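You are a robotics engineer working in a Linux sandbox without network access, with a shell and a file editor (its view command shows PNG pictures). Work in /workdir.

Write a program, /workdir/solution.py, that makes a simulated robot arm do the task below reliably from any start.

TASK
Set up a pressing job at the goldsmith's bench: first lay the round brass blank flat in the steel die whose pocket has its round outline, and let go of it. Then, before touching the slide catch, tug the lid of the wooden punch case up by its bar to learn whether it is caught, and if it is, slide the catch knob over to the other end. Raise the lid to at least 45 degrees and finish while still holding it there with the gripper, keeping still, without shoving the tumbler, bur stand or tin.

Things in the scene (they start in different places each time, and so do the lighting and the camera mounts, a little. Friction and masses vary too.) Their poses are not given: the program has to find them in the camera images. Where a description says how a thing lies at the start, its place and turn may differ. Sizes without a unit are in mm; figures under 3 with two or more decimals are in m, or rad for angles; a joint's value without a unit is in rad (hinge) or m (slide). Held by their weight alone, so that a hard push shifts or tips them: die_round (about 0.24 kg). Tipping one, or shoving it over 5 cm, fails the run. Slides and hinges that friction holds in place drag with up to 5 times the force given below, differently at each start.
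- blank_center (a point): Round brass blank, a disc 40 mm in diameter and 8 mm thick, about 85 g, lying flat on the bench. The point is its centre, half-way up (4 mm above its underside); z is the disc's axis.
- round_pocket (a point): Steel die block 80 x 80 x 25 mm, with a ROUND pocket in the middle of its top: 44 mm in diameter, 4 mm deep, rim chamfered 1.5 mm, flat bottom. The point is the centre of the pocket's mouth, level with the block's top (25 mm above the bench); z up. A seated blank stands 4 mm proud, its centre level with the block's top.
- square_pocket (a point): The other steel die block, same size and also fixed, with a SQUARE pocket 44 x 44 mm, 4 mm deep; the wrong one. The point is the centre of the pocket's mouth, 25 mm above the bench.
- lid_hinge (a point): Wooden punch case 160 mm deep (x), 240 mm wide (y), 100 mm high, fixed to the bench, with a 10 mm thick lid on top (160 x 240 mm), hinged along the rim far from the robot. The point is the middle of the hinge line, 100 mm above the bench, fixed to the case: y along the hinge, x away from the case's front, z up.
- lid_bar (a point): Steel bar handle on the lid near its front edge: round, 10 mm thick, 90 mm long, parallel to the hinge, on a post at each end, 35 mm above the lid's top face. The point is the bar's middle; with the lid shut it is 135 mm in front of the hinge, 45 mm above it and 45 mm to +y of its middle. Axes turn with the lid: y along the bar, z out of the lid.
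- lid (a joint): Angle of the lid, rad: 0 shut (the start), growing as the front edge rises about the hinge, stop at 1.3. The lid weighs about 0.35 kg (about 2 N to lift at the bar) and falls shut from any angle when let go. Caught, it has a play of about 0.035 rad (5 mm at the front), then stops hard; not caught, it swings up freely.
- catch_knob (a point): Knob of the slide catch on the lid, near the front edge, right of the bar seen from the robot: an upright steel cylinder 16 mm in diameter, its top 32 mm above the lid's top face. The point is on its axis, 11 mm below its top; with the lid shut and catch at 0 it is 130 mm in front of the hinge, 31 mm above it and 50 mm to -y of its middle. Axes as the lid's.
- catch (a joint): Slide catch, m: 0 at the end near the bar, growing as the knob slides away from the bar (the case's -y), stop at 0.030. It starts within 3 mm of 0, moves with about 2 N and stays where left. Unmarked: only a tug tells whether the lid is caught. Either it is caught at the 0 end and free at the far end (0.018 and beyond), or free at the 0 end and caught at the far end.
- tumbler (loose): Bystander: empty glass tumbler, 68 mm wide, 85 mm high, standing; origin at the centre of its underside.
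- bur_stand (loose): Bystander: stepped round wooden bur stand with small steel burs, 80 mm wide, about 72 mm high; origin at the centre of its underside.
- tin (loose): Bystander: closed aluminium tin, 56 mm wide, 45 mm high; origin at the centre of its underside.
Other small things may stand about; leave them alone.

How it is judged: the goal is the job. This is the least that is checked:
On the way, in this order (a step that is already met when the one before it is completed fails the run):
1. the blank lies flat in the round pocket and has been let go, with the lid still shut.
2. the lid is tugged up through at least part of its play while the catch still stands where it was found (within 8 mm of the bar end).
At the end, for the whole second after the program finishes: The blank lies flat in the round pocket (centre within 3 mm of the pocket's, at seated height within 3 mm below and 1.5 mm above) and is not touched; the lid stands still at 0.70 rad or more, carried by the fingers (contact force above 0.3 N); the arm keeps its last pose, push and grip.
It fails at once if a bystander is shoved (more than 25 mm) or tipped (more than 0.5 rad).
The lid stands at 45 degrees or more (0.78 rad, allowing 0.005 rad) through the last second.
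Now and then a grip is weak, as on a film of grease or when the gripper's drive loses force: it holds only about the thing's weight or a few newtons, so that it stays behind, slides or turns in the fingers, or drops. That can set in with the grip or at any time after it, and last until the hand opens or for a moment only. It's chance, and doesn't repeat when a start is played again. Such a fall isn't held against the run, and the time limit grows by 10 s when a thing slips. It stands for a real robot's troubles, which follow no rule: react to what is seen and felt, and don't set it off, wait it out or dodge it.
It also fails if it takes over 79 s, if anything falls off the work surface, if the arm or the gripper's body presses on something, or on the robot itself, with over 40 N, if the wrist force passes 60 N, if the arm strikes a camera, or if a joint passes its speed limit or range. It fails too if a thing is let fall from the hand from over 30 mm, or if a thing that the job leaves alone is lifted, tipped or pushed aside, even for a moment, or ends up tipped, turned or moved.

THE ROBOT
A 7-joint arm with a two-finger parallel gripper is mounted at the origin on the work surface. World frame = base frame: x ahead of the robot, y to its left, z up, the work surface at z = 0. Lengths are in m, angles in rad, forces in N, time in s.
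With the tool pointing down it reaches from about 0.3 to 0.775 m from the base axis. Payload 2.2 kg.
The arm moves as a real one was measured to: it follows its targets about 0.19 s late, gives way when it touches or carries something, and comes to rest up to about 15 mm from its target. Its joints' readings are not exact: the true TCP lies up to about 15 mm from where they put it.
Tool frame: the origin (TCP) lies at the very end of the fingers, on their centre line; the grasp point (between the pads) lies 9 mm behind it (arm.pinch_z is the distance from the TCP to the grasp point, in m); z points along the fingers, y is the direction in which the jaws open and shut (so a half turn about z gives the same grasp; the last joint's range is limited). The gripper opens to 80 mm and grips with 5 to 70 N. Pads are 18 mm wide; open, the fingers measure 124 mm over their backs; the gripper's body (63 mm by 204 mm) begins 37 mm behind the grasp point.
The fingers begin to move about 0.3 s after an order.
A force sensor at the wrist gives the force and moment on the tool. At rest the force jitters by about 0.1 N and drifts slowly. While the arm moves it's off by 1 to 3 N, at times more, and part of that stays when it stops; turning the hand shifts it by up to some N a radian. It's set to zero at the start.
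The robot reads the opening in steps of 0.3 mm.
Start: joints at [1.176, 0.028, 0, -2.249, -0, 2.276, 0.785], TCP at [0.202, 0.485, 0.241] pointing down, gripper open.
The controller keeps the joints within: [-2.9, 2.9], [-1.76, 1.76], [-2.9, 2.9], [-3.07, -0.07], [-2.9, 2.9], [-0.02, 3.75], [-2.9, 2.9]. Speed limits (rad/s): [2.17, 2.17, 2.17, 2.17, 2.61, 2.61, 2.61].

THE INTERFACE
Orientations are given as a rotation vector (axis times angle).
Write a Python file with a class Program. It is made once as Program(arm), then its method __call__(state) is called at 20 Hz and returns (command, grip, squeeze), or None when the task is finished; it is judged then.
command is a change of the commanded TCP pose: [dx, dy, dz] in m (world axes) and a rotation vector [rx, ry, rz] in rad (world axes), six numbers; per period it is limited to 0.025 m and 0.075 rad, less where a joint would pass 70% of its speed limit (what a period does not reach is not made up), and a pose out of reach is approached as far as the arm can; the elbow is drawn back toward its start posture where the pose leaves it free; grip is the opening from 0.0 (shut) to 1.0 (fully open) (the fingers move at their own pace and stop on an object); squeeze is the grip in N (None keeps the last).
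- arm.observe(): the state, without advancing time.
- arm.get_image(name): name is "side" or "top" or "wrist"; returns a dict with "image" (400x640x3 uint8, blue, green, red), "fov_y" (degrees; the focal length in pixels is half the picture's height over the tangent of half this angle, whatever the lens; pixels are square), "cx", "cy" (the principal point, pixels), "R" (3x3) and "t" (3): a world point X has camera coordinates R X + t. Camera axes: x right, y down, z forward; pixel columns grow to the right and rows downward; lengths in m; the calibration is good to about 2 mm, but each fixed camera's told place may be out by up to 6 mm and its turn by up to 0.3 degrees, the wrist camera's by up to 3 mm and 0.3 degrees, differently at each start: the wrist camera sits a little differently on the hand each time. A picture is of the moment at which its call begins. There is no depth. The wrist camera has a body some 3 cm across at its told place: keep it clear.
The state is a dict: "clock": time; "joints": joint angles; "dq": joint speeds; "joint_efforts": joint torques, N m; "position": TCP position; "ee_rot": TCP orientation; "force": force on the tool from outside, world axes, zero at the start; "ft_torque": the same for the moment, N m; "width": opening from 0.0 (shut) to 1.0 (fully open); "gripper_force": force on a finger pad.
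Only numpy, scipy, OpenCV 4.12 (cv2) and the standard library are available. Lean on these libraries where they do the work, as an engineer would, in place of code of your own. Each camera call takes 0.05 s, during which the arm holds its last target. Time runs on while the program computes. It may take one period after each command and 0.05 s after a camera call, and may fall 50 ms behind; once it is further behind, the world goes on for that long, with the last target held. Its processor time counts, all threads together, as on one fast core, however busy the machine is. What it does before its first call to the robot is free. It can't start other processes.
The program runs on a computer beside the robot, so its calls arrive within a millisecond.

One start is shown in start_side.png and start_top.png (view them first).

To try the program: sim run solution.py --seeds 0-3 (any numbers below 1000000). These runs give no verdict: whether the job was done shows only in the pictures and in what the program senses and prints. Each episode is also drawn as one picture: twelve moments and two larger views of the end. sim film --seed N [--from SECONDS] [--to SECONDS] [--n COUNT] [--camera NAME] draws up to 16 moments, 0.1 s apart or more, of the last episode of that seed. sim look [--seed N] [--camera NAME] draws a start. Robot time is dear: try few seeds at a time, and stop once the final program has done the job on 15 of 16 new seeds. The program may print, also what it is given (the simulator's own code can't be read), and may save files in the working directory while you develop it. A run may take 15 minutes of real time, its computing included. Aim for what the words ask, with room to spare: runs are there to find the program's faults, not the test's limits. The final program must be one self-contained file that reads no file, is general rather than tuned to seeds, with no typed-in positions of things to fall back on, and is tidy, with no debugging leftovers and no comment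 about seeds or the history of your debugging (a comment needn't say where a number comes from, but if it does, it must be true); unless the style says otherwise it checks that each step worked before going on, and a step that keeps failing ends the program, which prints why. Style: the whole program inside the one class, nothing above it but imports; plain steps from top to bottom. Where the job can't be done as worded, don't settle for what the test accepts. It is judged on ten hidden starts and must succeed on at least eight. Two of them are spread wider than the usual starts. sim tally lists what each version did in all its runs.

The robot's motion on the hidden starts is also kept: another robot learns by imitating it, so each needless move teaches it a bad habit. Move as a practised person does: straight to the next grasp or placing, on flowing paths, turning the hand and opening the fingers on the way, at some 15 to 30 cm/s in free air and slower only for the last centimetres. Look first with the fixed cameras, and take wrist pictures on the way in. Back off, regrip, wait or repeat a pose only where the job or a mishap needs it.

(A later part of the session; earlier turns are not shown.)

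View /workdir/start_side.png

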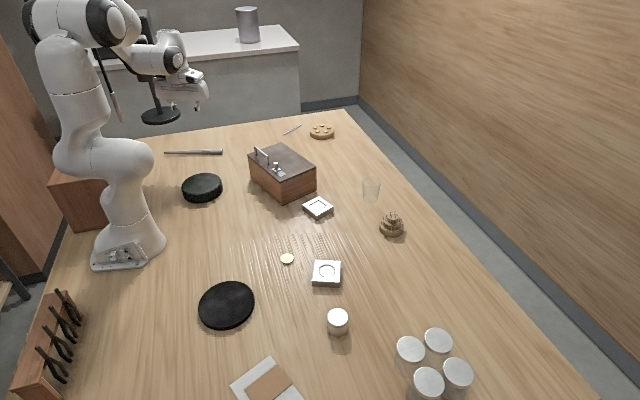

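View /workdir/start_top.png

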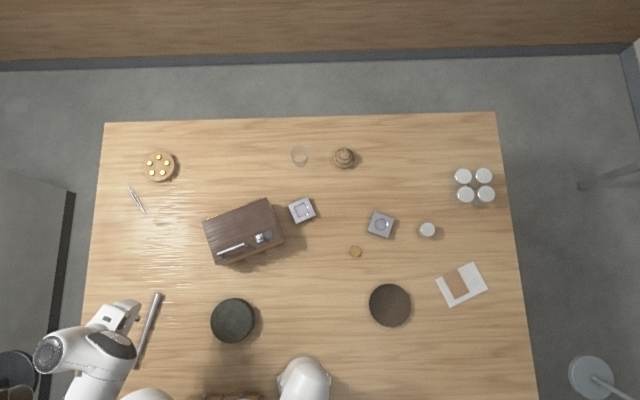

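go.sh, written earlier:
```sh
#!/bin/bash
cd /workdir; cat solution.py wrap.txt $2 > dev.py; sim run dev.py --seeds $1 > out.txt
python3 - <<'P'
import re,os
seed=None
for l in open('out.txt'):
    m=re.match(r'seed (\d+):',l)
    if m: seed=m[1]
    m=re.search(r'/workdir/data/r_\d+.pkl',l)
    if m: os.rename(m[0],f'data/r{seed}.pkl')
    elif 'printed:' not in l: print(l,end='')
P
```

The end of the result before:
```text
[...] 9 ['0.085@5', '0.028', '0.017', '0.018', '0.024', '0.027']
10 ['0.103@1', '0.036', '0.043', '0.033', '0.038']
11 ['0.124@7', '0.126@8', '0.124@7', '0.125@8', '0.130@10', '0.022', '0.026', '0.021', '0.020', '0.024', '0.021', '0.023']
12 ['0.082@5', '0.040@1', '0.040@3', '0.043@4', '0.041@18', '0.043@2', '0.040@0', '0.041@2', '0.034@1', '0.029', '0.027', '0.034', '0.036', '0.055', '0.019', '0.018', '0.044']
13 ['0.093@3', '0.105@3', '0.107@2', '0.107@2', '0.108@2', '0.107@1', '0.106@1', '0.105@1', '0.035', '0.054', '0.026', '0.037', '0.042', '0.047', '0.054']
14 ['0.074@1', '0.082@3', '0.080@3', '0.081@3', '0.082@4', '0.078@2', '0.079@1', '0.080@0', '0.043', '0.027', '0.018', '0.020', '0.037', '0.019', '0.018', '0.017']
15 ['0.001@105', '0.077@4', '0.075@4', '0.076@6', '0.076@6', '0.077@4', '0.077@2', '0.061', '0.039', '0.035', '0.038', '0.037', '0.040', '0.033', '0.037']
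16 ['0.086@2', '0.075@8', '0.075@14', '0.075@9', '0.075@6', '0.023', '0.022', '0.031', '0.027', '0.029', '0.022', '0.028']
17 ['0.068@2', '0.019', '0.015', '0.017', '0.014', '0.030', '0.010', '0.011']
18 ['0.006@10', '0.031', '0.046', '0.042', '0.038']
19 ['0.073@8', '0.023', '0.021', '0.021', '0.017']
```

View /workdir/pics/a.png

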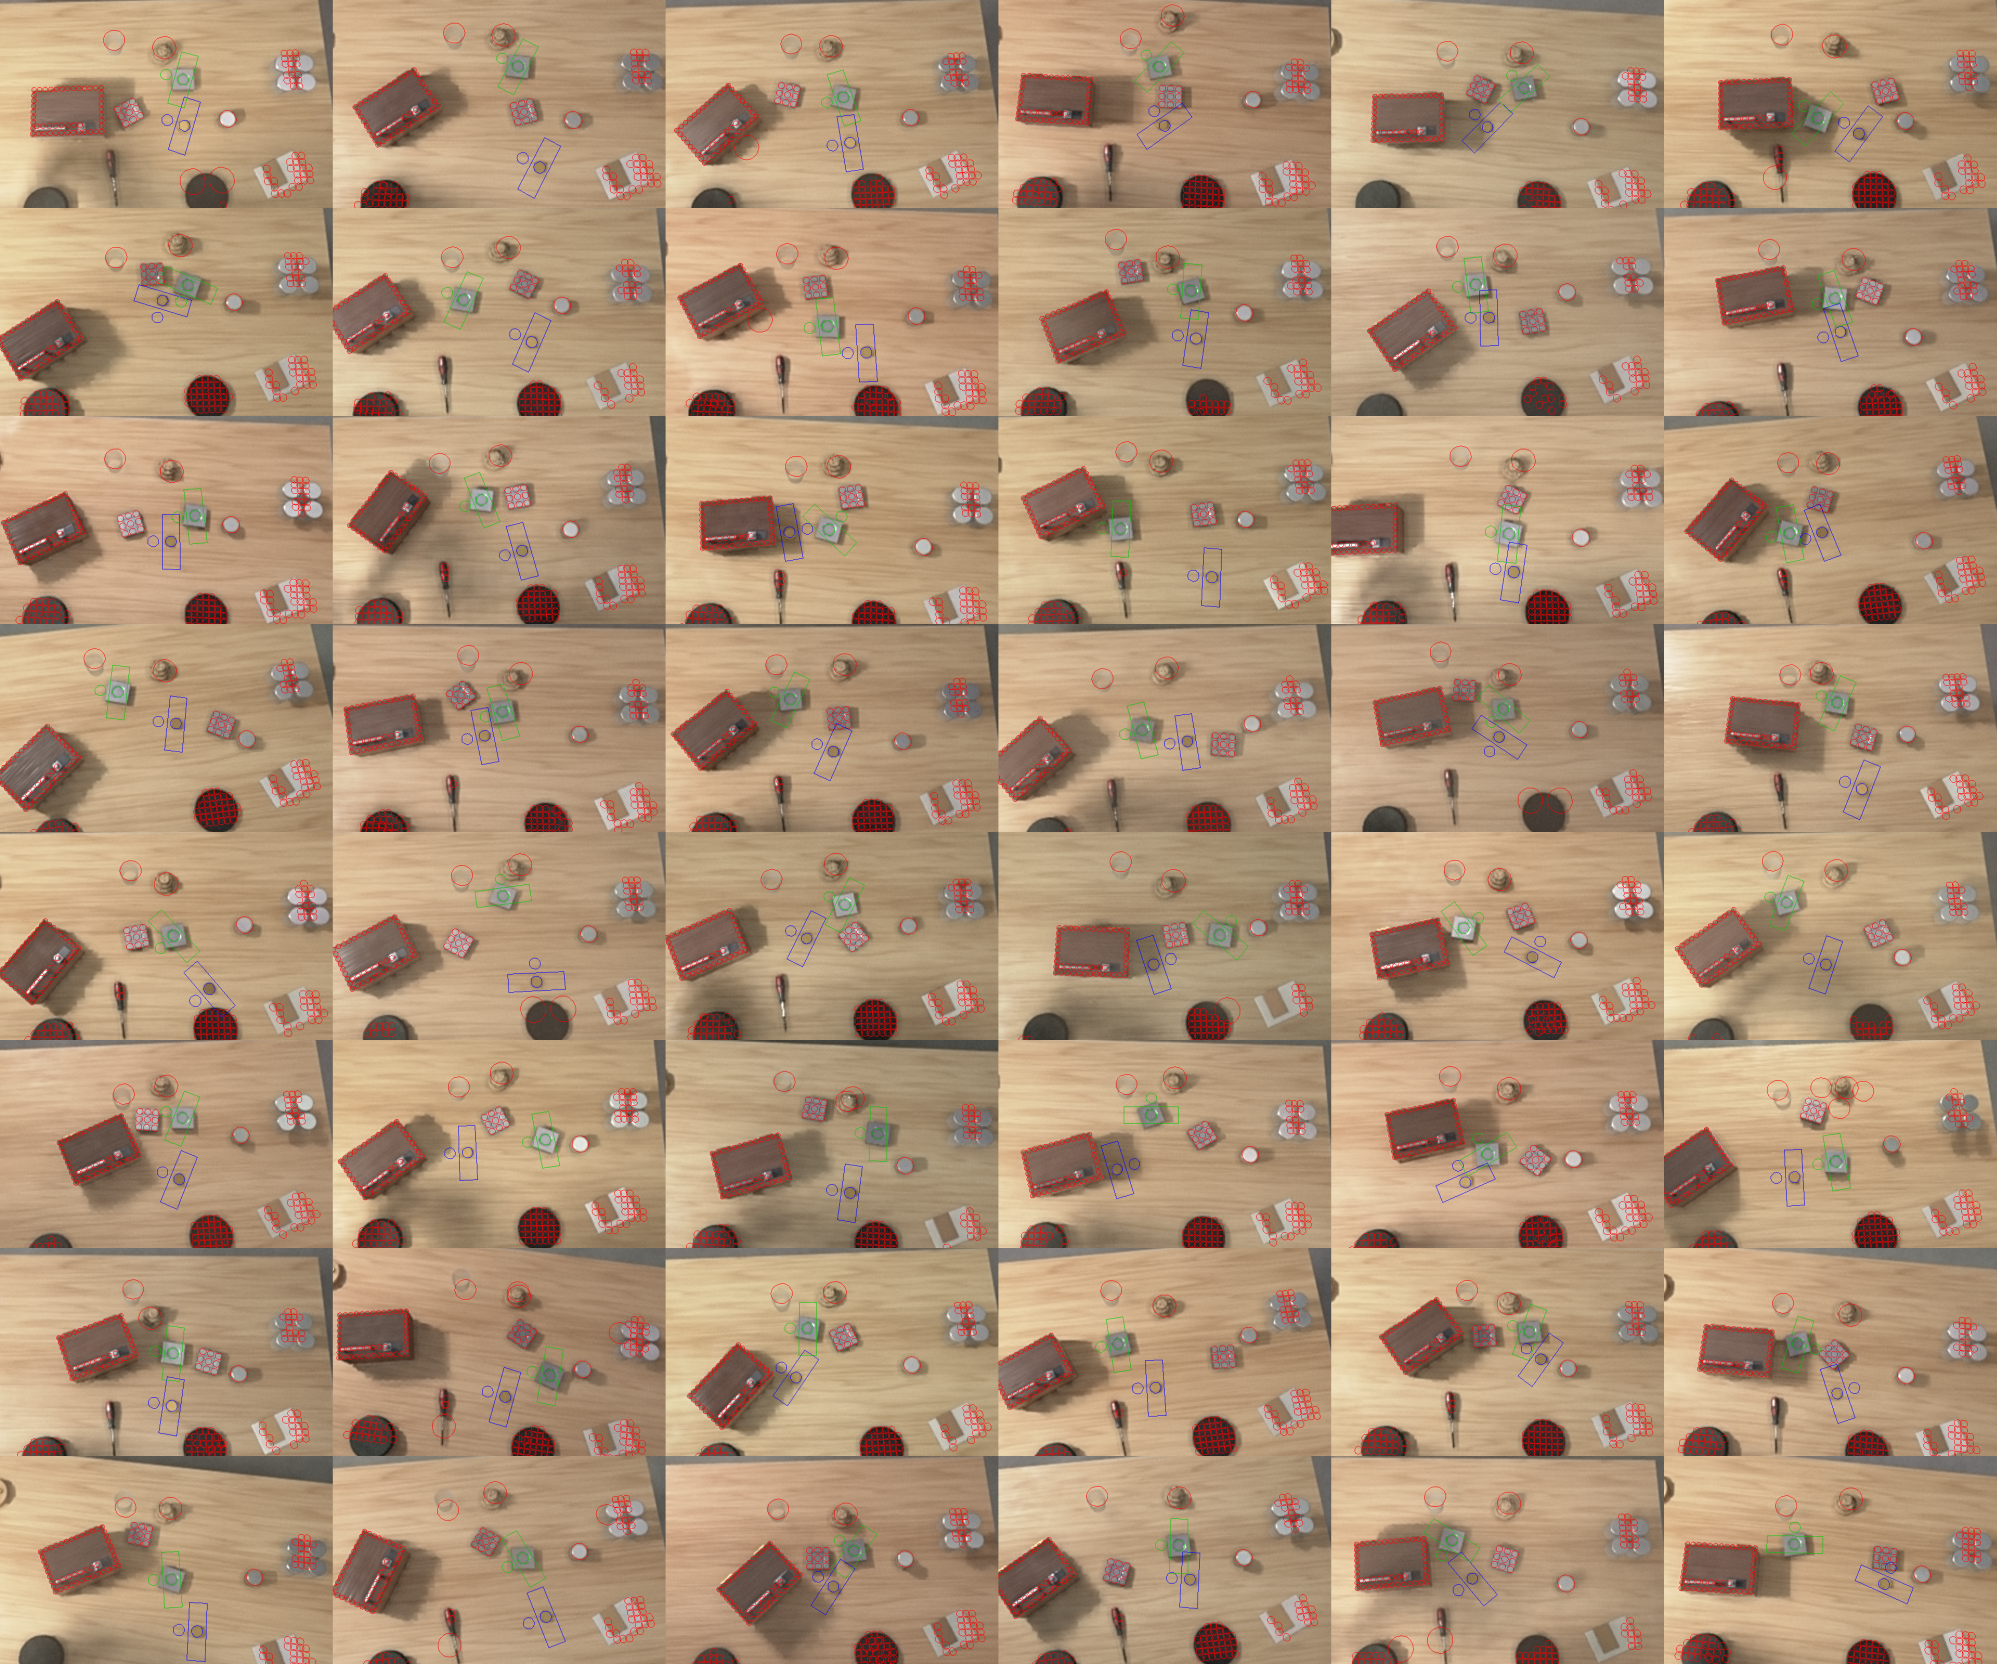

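```bash
cd /workdir && cat -n solution.py | sed -n 1,420p
```

```bash
cd /workdir && cat -n solution.py | sed -n 420,820p
```

```bash
cd /workdir && cat go.sh dev.py summ.py; cat fault.txt fault2.txt; sim tally
```

```text
     1	from collections import deque
     2	
     3	import cv2
     4	import numpy as np
     5	from scipy import ndimage, optimize
     6	from scipy.spatial.transform import Rotation
     7	
     8	
     9	class Program:
    10	    """Lays the blank in the round die, then tugs, frees and raises the lid.
    11	
    12	    The job is a generator that yields one command per period.
    13	    A hand pose is [x, y, z, yaw, lean]: fingers down, leaning about the tool's x axis.
    14	    A thing's pose is [x, y, z, rotation vector]. The case's origin is the bar's middle.
    15	    """
    16	
    17	    PERIOD = 0.05
    18	    SPEED = 0.27            # m/s in free air
    19	    TURN_RATE = 1.0         # rad/s
    20	    TRIES = 5
    21	    SQUEEZE = 25.0          # N
    22	    BLANK_OPENING, BAR_OPENING = 0.058, 0.036
    23	
    24	    # Weights on log blue, green, red: each mix is higher on the thing than around it.
    25	    STEEL, BRASS, WALNUT, BLACK = (1, 0, -1), (-1, 1, 0), (0.7, -2.7, 1.7), (0, -1, 0)
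    26	
    27	    HINGE = np.array([0.135, 0.0, -0.045])      # from the bar's middle, in the case's axes
    28	    KNOB = np.array([0.005, -0.095, -0.014])
    29	    CATCH_TRAVEL = 0.030
    30	    LID_ANGLE = 1.0
    31	    BAR_DEPTH = 0.012       # of the fingertips below the bar's axis
    32	    TIP_GAP = 0.0025        # under the fingertips when taking the blank, so that it can enter the pocket
    33	
    34	    def __init__(self, arm):
    35	        self.arm = arm
    36	        self.disc = np.r_[self.circle(0.02, -0.004), self.circle(0.02, 0.004)]
    37	        self.die_top = self.lattice([-0.04, 0.04], [-0.04, 0.04], [0.0])
    38	        self.case_box = self.lattice([-0.025, 0.135], [-0.165, 0.075], [-0.145, -0.035])
    39	        self.held = None        # the blank's pose in the tool frame while it is carried
    40	        self.steps = self.job()
    41	
    42	    def __call__(self, state):
    43	        self.state = state
    44	        try:
    45	            return next(self.steps, None)
    46	        except RuntimeError as reason:
    47	            print(f"Stopped at {state['clock']:.1f} s: {reason}")
    48	            return None
    49	
    50	    # ------------------------------------------------------------------ the job
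    51	
    52	    def job(self):
    53	        self.start_servo()
    54	        self.survey_bench()
    55	        self.calibrate_wrist_camera()
    56	
    57	        for _ in range(self.TRIES):
    58	            trouble = (yield from self.take_blank()) or (yield from self.lay_blank())
    59	            if not trouble:
    60	                break
    61	            print(f"Blank: {trouble}.")
    62	            yield from self.find_blank_again()
    63	            if self.seated():
    64	                break
    65	        else:
    66	            raise RuntimeError(f"the blank could not be seated: {trouble}")
    67	
    68	        yield from self.reach_bar()
    69	        for _ in range(self.TRIES + 1):
    70	            trouble = (yield from self.grip_bar()) or (yield from self.tug_and_raise_lid())
    71	            if not trouble:
    72	                print("Done: the blank is seated and the lid is held open.")
    73	                return
    74	            print(f"Lid: {trouble}.")
    75	            if trouble == "caught":
    76	                yield from self.slide_catch()
    77	            else:
    78	                yield from self.return_to_bar()
    79	        raise RuntimeError(f"the lid could not be raised: {trouble}")
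    80	
    81	    def take_blank(self):
    82	        """Comes down on the blank until the fingertips feel what it lies on, then grips it."""
    83	        pick_yaw, self.lay_yaw = self.choose_yaws()
    84	        self.opening = self.BLANK_OPENING
    85	        self.sightings = 0
    86	
    87	        def over_blank(height):
    88	            return lambda: np.r_[self.blank[:2], self.blank[2] - 0.004 + height, pick_yaw, 0]
    89	
    90	        yield from self.swing(over_blank(0.025), self.look_at_blank)
    91	        if self.surveyed_blank is not None:
    92	            yield from self.wait(0.5, self.look_at_blank, until=lambda: self.sightings)
    93	            if not self.sightings:
    94	                return "not seen under the hand"
    95	            self.drift = self.blank[:3] - self.surveyed_blank
    96	            self.die[:3] += self.drift
    97	            self.surveyed_blank = None
    98	        felt = yield from self.feel_down(over_blank(0), self.look_at_blank, aim=0.003, force=2.5)
    99	
   100	        underside = self.hand[2] if felt else self.blank[2] - 0.004
   101	        if np.linalg.norm(self.blank[:2] - self.die[:2]) < 0.012:
   102	            underside -= 0.002      # it hangs partly in the pocket
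   103	        self.ease_up(max(underside + self.TIP_GAP - self.hand[2], 0.0005), heading=1.0)
   104	        yield from self.wait(0.1)
   105	        yield from self.close_fingers()
   106	        if abs(self.width - 0.040) > 0.003:
   107	            return "missed by the fingers"
   108	        ahead = self.attitude.inv().apply(self.blank[:3] - self.hand[:3])[0]
   109	        self.held = np.array([ahead, 0, self.hand[2] - underside - 0.004, 0, 0, 0])
   110	        return None
   111	
   112	    def lay_blank(self):
   113	        """Carries the blank to the pocket, lowers it in, lets go and checks it on the way up."""
   114	        self.sightings = 0
   115	
   116	        def dropped():
   117	            return self.width < 0.034
   118	
   119	        def over_pocket(height):
   120	            return lambda: np.r_[self.die[:3] + [0, 0, 0.004 + height] - self.attitude.apply(self.held[:3]),
   121	                                 self.lay_yaw, 0]
   122	
   123	        yield from self.swing(over_pocket(0.025), self.look_at_pocket, until=dropped)
   124	        if not dropped():
   125	            yield from self.wait(0.5, self.look_at_pocket, until=lambda: self.sightings)
   126	            if not self.sightings:
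   127	                raise RuntimeError("the round die is not where the fixed cameras showed it")
   128	            yield from self.feel_down(over_pocket(0), self.look_at_pocket, aim=0.0018, force=3.0, until=dropped)
   129	        if dropped():
   130	            return "slipped out of the fingers"
   131	
   132	        self.ease_up(0.0015, heading=0.0)
   133	        yield from self.wait(0.1)
   134	        yield from self.open_fingers(self.BLANK_OPENING, clear=0.045)
   135	        self.held = None
   136	        self.seat_errors = []
   137	        above = self.lead + [0, 0, 0.075, 0, 0]
   138	        yield from self.move(lambda: above, 0.15, self.look_at_seat)
   139	        yield from self.wait(0.6, self.look_at_seat, until=lambda: len(self.seat_errors) >= 2)
   140	        return None if self.seated() else "not seated in the pocket"
   141	
   142	    def seated(self):
   143	        return bool(self.seat_errors) and np.median(self.seat_errors) < 0.0024
   144	
   145	    def find_blank_again(self):
   146	        """Rises to look around for a blank that is not where it should be."""
   147	        self.held = None
   148	        self.seat_errors = []
   149	        self.hold_at(self.hand)
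   150	        self.opening = self.BLANK_OPENING
   151	        for height in (0.12, 0.28):
   152	            view = np.r_[self.lead[:2], max(height, self.lead[2]), self.lead[3:]]
   153	            yield from self.move(lambda: view, 0.22)
   154	            yield from self.wait(0.6)
   155	            cam = self.wrist_picture()
   156	            spot, score = self.search_brass(cam)
   157	            if score > 0.03:
   158	                guess = np.r_[spot, 0, 0, 0]
   159	                found = self.fit_solid(cam, guess, self.disc, self.BRASS, 0.01, (0.02, 0.02, 0.02))
   160	                self.blank = guess if found is None else found
   161	                if np.linalg.norm(self.blank[:2] - self.die[:2]) < 0.015:
   162	                    yield from self.wait(0.5, self.look_at_seat)
   163	                return
   164	        spot, score = self.search_brass(self.arm.get_image("top"), self.arm.get_image("side"))
   165	        if score < 0.02:
   166	            raise RuntimeError("the blank is nowhere to be seen")
   167	        self.blank = np.r_[spot + self.drift, 0, 0, 0]
   168	
   169	    def reach_bar(self):
   170	        self.sightings = 0
   171	        self.case[:3] += self.drift
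   172	        yield from self.swing(lambda: self.at_case([0, 0, 0.025]), self.look_at_case)
   173	        yield from self.wait(0.6, self.look_at_case, until=lambda: self.sightings)
   174	        if not self.sightings:
   175	            raise RuntimeError("the case is not where the fixed cameras showed it")
   176	
   177	    def grip_bar(self):
   178	        def grasp():
   179	            return self.at_case([0, 0, -self.BAR_DEPTH])
   180	
   181	        self.opening = self.BAR_OPENING
   182	        yield from self.move(grasp, 0.12, self.look_at_case)
   183	        yield from self.wait(1.5, self.look_at_case, lambda: self.distance_to(grasp()) < 0.01, grasp)
   184	        self.unloaded = self.force.copy()
   185	        yield from self.close_fingers()
   186	        return None if abs(self.width - 0.010) < 0.003 else "bar missed by the fingers"
   187	
   188	    def tug_and_raise_lid(self):
   189	        """Pulls the bar along its arc: slowly through the play, then on up if nothing stops it."""
   190	        shut = self.hand[2]
   191	        angle = 0.03
   192	        self.touching = True
   193	        while angle < self.LID_ANGLE:
   194	            rise, pull = self.hand[2] - shut, self.unloaded[2] - self.force[2]
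   195	            if self.width < 0.006:
   196	                return "bar slipped out of the fingers"
   197	            if (pull > 12 and rise < 0.011) or (pull > 20 and rise < 0.03):
   198	                return "caught"
   199	            angle = min(angle + (0.28 if rise < 0.009 else 1.0) * self.PERIOD, self.LID_ANGLE)
   200	            self.lead = self.on_lid_arc(angle)
   201	            yield from self.tick()
   202	        yield from self.wait(1.3, until=lambda: self.width < 0.006)
   203	        if self.width < 0.006:
   204	            return "bar slipped out of the fingers"
   205	        if self.distance_to(self.on_lid_arc(self.LID_ANGLE)) > 0.022:
   206	            raise RuntimeError("the lid did not come up far enough")
   207	        return None
   208	
   209	    def slide_catch(self):
   210	        """Lets the lid down, runs the open fingers off the bar's end and pushes the knob to its far stop."""
   211	        self.hold_at(self.hand)
   212	        self.lead = self.on_lid_arc(0)
   213	        yield from self.open_fingers(self.BAR_OPENING, clear=0.013)
   214	        self.touching = False
   215	        at_knob = self.KNOB + [0, 0.008 + 0.009, -0.004]      # its radius and half a pad before it
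   216	        before = self.at_case(at_knob + [0, 0.008, 0])
   217	        yield from self.move(lambda: before, 0.16)
   218	        yield from self.wait(1.5, until=lambda: self.distance_to(before) < 0.02)
   219	        self.opening = 0.006
   220	        yield from self.wait(1.0, until=lambda: self.width < 0.03)
   221	
   222	        along = Rotation.from_rotvec([0, 0, self.case[5]]).apply([0, -1, 0])
   223	        stop = self.at_case(at_knob - [0, self.CATCH_TRAVEL, 0])
   224	        beyond = stop + np.r_[0.07 * along, 0, 0]
   225	        unloaded = self.force.copy()
   226	        left = deque([self.CATCH_TRAVEL], maxlen=4)
   227	
   228	        def arrived():
   229	            left.append((stop - self.hand)[:3] @ along)
   230	            stalled = left[-1] < 0.006 and np.ptp(left) < 0.0006
   231	            return stalled or left[-1] < -0.005 or (unloaded - self.force) @ along > 22
   232	
   233	        self.touching = True
   234	        yield from self.move(lambda: beyond, 0.055, until=arrived)
   235	        if left[-1] > 0.008:
   236	            self.hold_at(self.hand)
   237	            yield from self.tick()
   238	            raise RuntimeError("the catch stuck short of its far end")
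   239	        self.hold_at(self.hand)
   240	        self.touching = False
   241	        self.opening = self.BAR_OPENING
   242	        yield from self.move(lambda: before, 0.12)
   243	        yield from self.open_fingers(self.BAR_OPENING, clear=0.012)
   244	
   245	    def return_to_bar(self):
   246	        """After a slip the lid has fallen shut: comes back over the bar from wherever the hand is."""
   247	        self.hold_at(self.hand)
   248	        self.touching = False
   249	        yield from self.open_fingers(self.BAR_OPENING, clear=0.02)
   250	        if self.hand[2] > self.case[2] + 0.025:
   251	            yield from self.move(lambda: self.at_case([0, 0, 0.025]), 0.18)
   252	
   253	    def at_case(self, offset, lean=0.0):
   254	        """Hand pose at an offset from the shut bar, with the jaws across the bar."""
   255	        yaw = self.case[5]
   256	        return np.r_[self.case[:3] + Rotation.from_rotvec([0, 0, yaw]).apply(offset), yaw + np.pi / 2, lean]
   257	
   258	    def on_lid_arc(self, angle):
   259	        lean = 0.3 * angle
   260	        bar = self.HINGE - Rotation.from_rotvec([0, angle, 0]).apply(self.HINGE)
   261	        return self.at_case(bar + Rotation.from_rotvec([0, lean, 0]).apply([0, 0, -self.BAR_DEPTH]), lean)
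   262	
   263	    # ------------------------------------------------------------------ moving
   264	
   265	    @staticmethod
   266	    def rotation(pose):
   267	        return Rotation.from_euler("xz", [np.pi + pose[4], pose[3]])
   268	
   269	    def start_servo(self):
   270	        self.lead = np.r_[self.state["position"], self.state["joints"][0], 0]
   271	        self.force = self.state["force"].copy()
   272	        self.read_state()
   273	        self.lead = self.hand.copy()
   274	        self.sent = self.hand[:3].copy(), self.attitude
   275	        self.trim, self.error = np.zeros(6), np.zeros(6)
   276	        self.touching = False
   277	        self.trail = deque([self.lead.copy()] * 8, maxlen=8)
   278	        self.recent = deque([self.lead.copy()] * 4, maxlen=4)
   279	        self.expected = self.lead.copy()
   280	        self.heading = np.zeros(3)
   281	        self.opening = 0.08
   282	        self.last_look = 0.0
   283	
   284	    def read_state(self):
   285	        self.attitude = Rotation.from_rotvec(self.state["ee_rot"])
   286	        turn = (self.rotation(self.lead).inv() * self.attitude).as_rotvec()
   287	        self.hand = np.r_[self.state["position"], self.lead[3] - turn[2], self.lead[4] + turn[0]]
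   288	        self.width = 0.08 * self.state["width"]
   289	        self.force += 0.6 * (self.state["force"] - self.force)
   290	
   291	    def hold_at(self, pose):
   292	        """Drops the motion still queued and holds the given pose."""
   293	        self.lead, self.expected = pose.copy(), pose.copy()
   294	        for queue in (self.trail, self.recent):
   295	            queue.extend([pose.copy()] * queue.maxlen)
   296	
   297	    def ease_up(self, height, heading):
   298	        """Ends a touch from above by holding the hand a little higher."""
   299	        self.hold_at(np.r_[self.hand[:2], self.hand[2] + height, self.lead[3:]])
   300	        self.heading = np.array([0.0, 0.0, heading])
   301	
   302	    def distance_to(self, pose):
   303	        return np.linalg.norm(self.hand[:3] - pose[:3])
   304	
   305	    def tick(self, look=None):
   306	        """One period: follows the lead pose, smoothed, and trims away the arm's steady error."""
   307	        periods = 1
   308	        if look and self.state["clock"] > self.last_look + 0.19 and look():
   309	            self.last_look = self.state["clock"]
   310	            periods = 2
   311	        before = self.recent[-1]
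   312	        for _ in range(periods):
   313	            self.trail.append(self.lead.copy())
   314	            self.recent.append(np.mean(self.trail, axis=0))
   315	            self.expected += 0.48 * (self.recent[0] - self.expected)
   316	        smooth = self.recent[-1]
   317	        self.heading += (smooth - before)[:3] / 0.003
   318	        self.heading /= max(1, np.linalg.norm(self.heading))
   319	        position = smooth[:3] + self.trim[:3] + 0.5 * self.error[:3] + self.friction_lag(smooth)
   320	        attitude = Rotation.from_rotvec(self.trim[3:]) * self.rotation(smooth)
   321	        step, turn = position - self.sent[0], (attitude * self.sent[1].inv()).as_rotvec()
   322	        step *= min(1, 0.024 / (np.linalg.norm(step) + 1e-9))
   323	        turn *= min(1, 0.072 / (np.linalg.norm(turn) + 1e-9))
   324	        self.sent = self.sent[0] + step, Rotation.from_rotvec(turn) * self.sent[1]
   325	        yield np.r_[step, turn], self.opening / 0.08, self.SQUEEZE
   326	
   327	        self.read_state()
   328	        error = np.r_[np.clip(self.expected[:3] - self.hand[:3], -0.005, 0.005),
   329	                      np.clip((self.rotation(self.expected) * self.attitude.inv()).as_rotvec(), -0.01, 0.01)]
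   330	        calm = 1 / (1 + (np.linalg.norm(smooth[:3] - self.expected[:3]) / 0.02) ** 2)
   331	        self.error = calm * error * np.repeat([not self.touching, True], 3)
   332	        self.trim = np.clip(self.trim + 0.11 * periods * self.error, -0.04, 0.04)
   333	        return periods * self.PERIOD
   334	
   335	    def friction_lag(self, pose):
   336	        """How far joint friction holds the hand back, given which way it last moved."""
   337	        outward = np.r_[pose[:2], 0] / np.hypot(*pose[:2])
   338	        out, up = self.heading @ outward, self.heading[2]
   339	        return (0.007 * out - 0.004 * up) * outward + [0, 0, 0.0035 * up - 0.0025 * out]
   340	
   341	    def wait(self, seconds, look=None, until=lambda: False, goal=None):
   342	        while seconds > 0 and not until():
   343	            if goal:
   344	                self.lead = goal()
   345	            seconds -= yield from self.tick(look)
   346	
   347	    def move(self, goal, speed, look=None, until=lambda: False):
   348	        """Leads the hand straight to a goal; returns while it is still moving, so that moves blend."""
   349	        elapsed = self.PERIOD
   350	        while not until():
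   351	            way = goal() - self.lead
   352	            time_left = max(np.linalg.norm(way[:3]) / speed, np.linalg.norm(way[3:]) / self.TURN_RATE)
   353	            self.lead = self.lead + way * min(1, elapsed / (time_left + 1e-9))
   354	            arrived = time_left <= elapsed
   355	            elapsed = yield from self.tick(look)
   356	            if arrived:
   357	                return
   358	
   359	    def swing(self, goal, look, until=lambda: False):
   360	        """Leads the hand over a clear arch to a goal that the pictures keep refining."""
   361	        start, unloaded = self.lead.copy(), self.force.copy()
   362	        lifts = self.choose_arch(start, goal())
   363	        phases = np.linspace(0, 1, 80)
   364	        path = self.arch(start, goal(), lifts, phases)
   365	        legs = np.linalg.norm(np.diff(path[:, :3], axis=0), axis=1)
   366	        speed = np.minimum(self.SPEED, 0.09 + 1.8 * (legs.sum() - legs.cumsum()))
   367	        times = np.r_[0, np.maximum(legs / speed, abs(np.diff(path[:, 3])) / self.TURN_RATE).cumsum()]
   368	        time, elapsed = 0.0, self.PERIOD
   369	        while time < times[-1] and not until():
   370	            if np.linalg.norm(self.force - unloaded) > 20:
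   371	                raise RuntimeError("the hand ran into something")
   372	            time += elapsed
   373	            self.lead = self.arch(start, goal(), lifts, np.interp([time], times, phases))[0]
   374	            elapsed = yield from self.tick(look)
   375	
   376	    def feel_down(self, goal, look, aim, force, until=lambda: False):
   377	        """Sinks on a goal, ever slower and pausing above it if off centre, until something pushes back."""
   378	        at_start = self.force[2]
   379	        unloaded = deque([at_start], maxlen=8)
   380	        patience, elapsed, committed = 2.5, self.PERIOD, False
   381	        while not until():
   382	            target = goal()
   383	            height = self.hand[2] - target[2]
   384	            if height > 0.006:
   385	                unloaded.append(self.force[2])
   386	            touched = height < 0.005 and self.force[2] - np.median(unloaded) > force
   387	            if touched or self.force[2] - at_start > 14:
   388	                return True
   389	            if height < -0.009 or self.lead[2] < target[2] - 0.04:
   390	                break
   391	            patience -= elapsed
   392	            centred = np.linalg.norm(self.hand[:2] - target[:2]) < aim
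   393	            committed |= (centred and height < 0.016) or patience < 0
   394	            self.lead[:2] = target[:2]
   395	            self.lead[2] -= np.clip(2.5 * (self.lead[2] - target[2]), 0.024, 0.07) * elapsed
   396	            if not committed:
   397	                self.lead[2] = max(self.lead[2], target[2] + 0.003)
   398	            elapsed = yield from self.tick(look if height > 0.004 else None)
   399	        return False
   400	
   401	    def open_fingers(self, opening, clear):
   402	        self.opening = opening
   403	        yield from self.wait(1.5, until=lambda: self.width > clear)
   404	        if self.width <= clear:
   405	            raise RuntimeError("the fingers do not open")
   406	
   407	    def close_fingers(self):
   408	        self.opening = 0.0
   409	        before = self.width
   410	        widths = deque([np.inf], maxlen=3)
   411	
   412	        def stopped():
   413	            widths.append(self.width)
   414	            return self.width < before - 0.003 and np.ptp(widths) < 0.0005
   415	
   416	        yield from self.wait(1.5, until=stopped)
   417	
   418	    # ------------------------------------------------------------------ keeping clear
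   419	
   420	    @staticmethod
```

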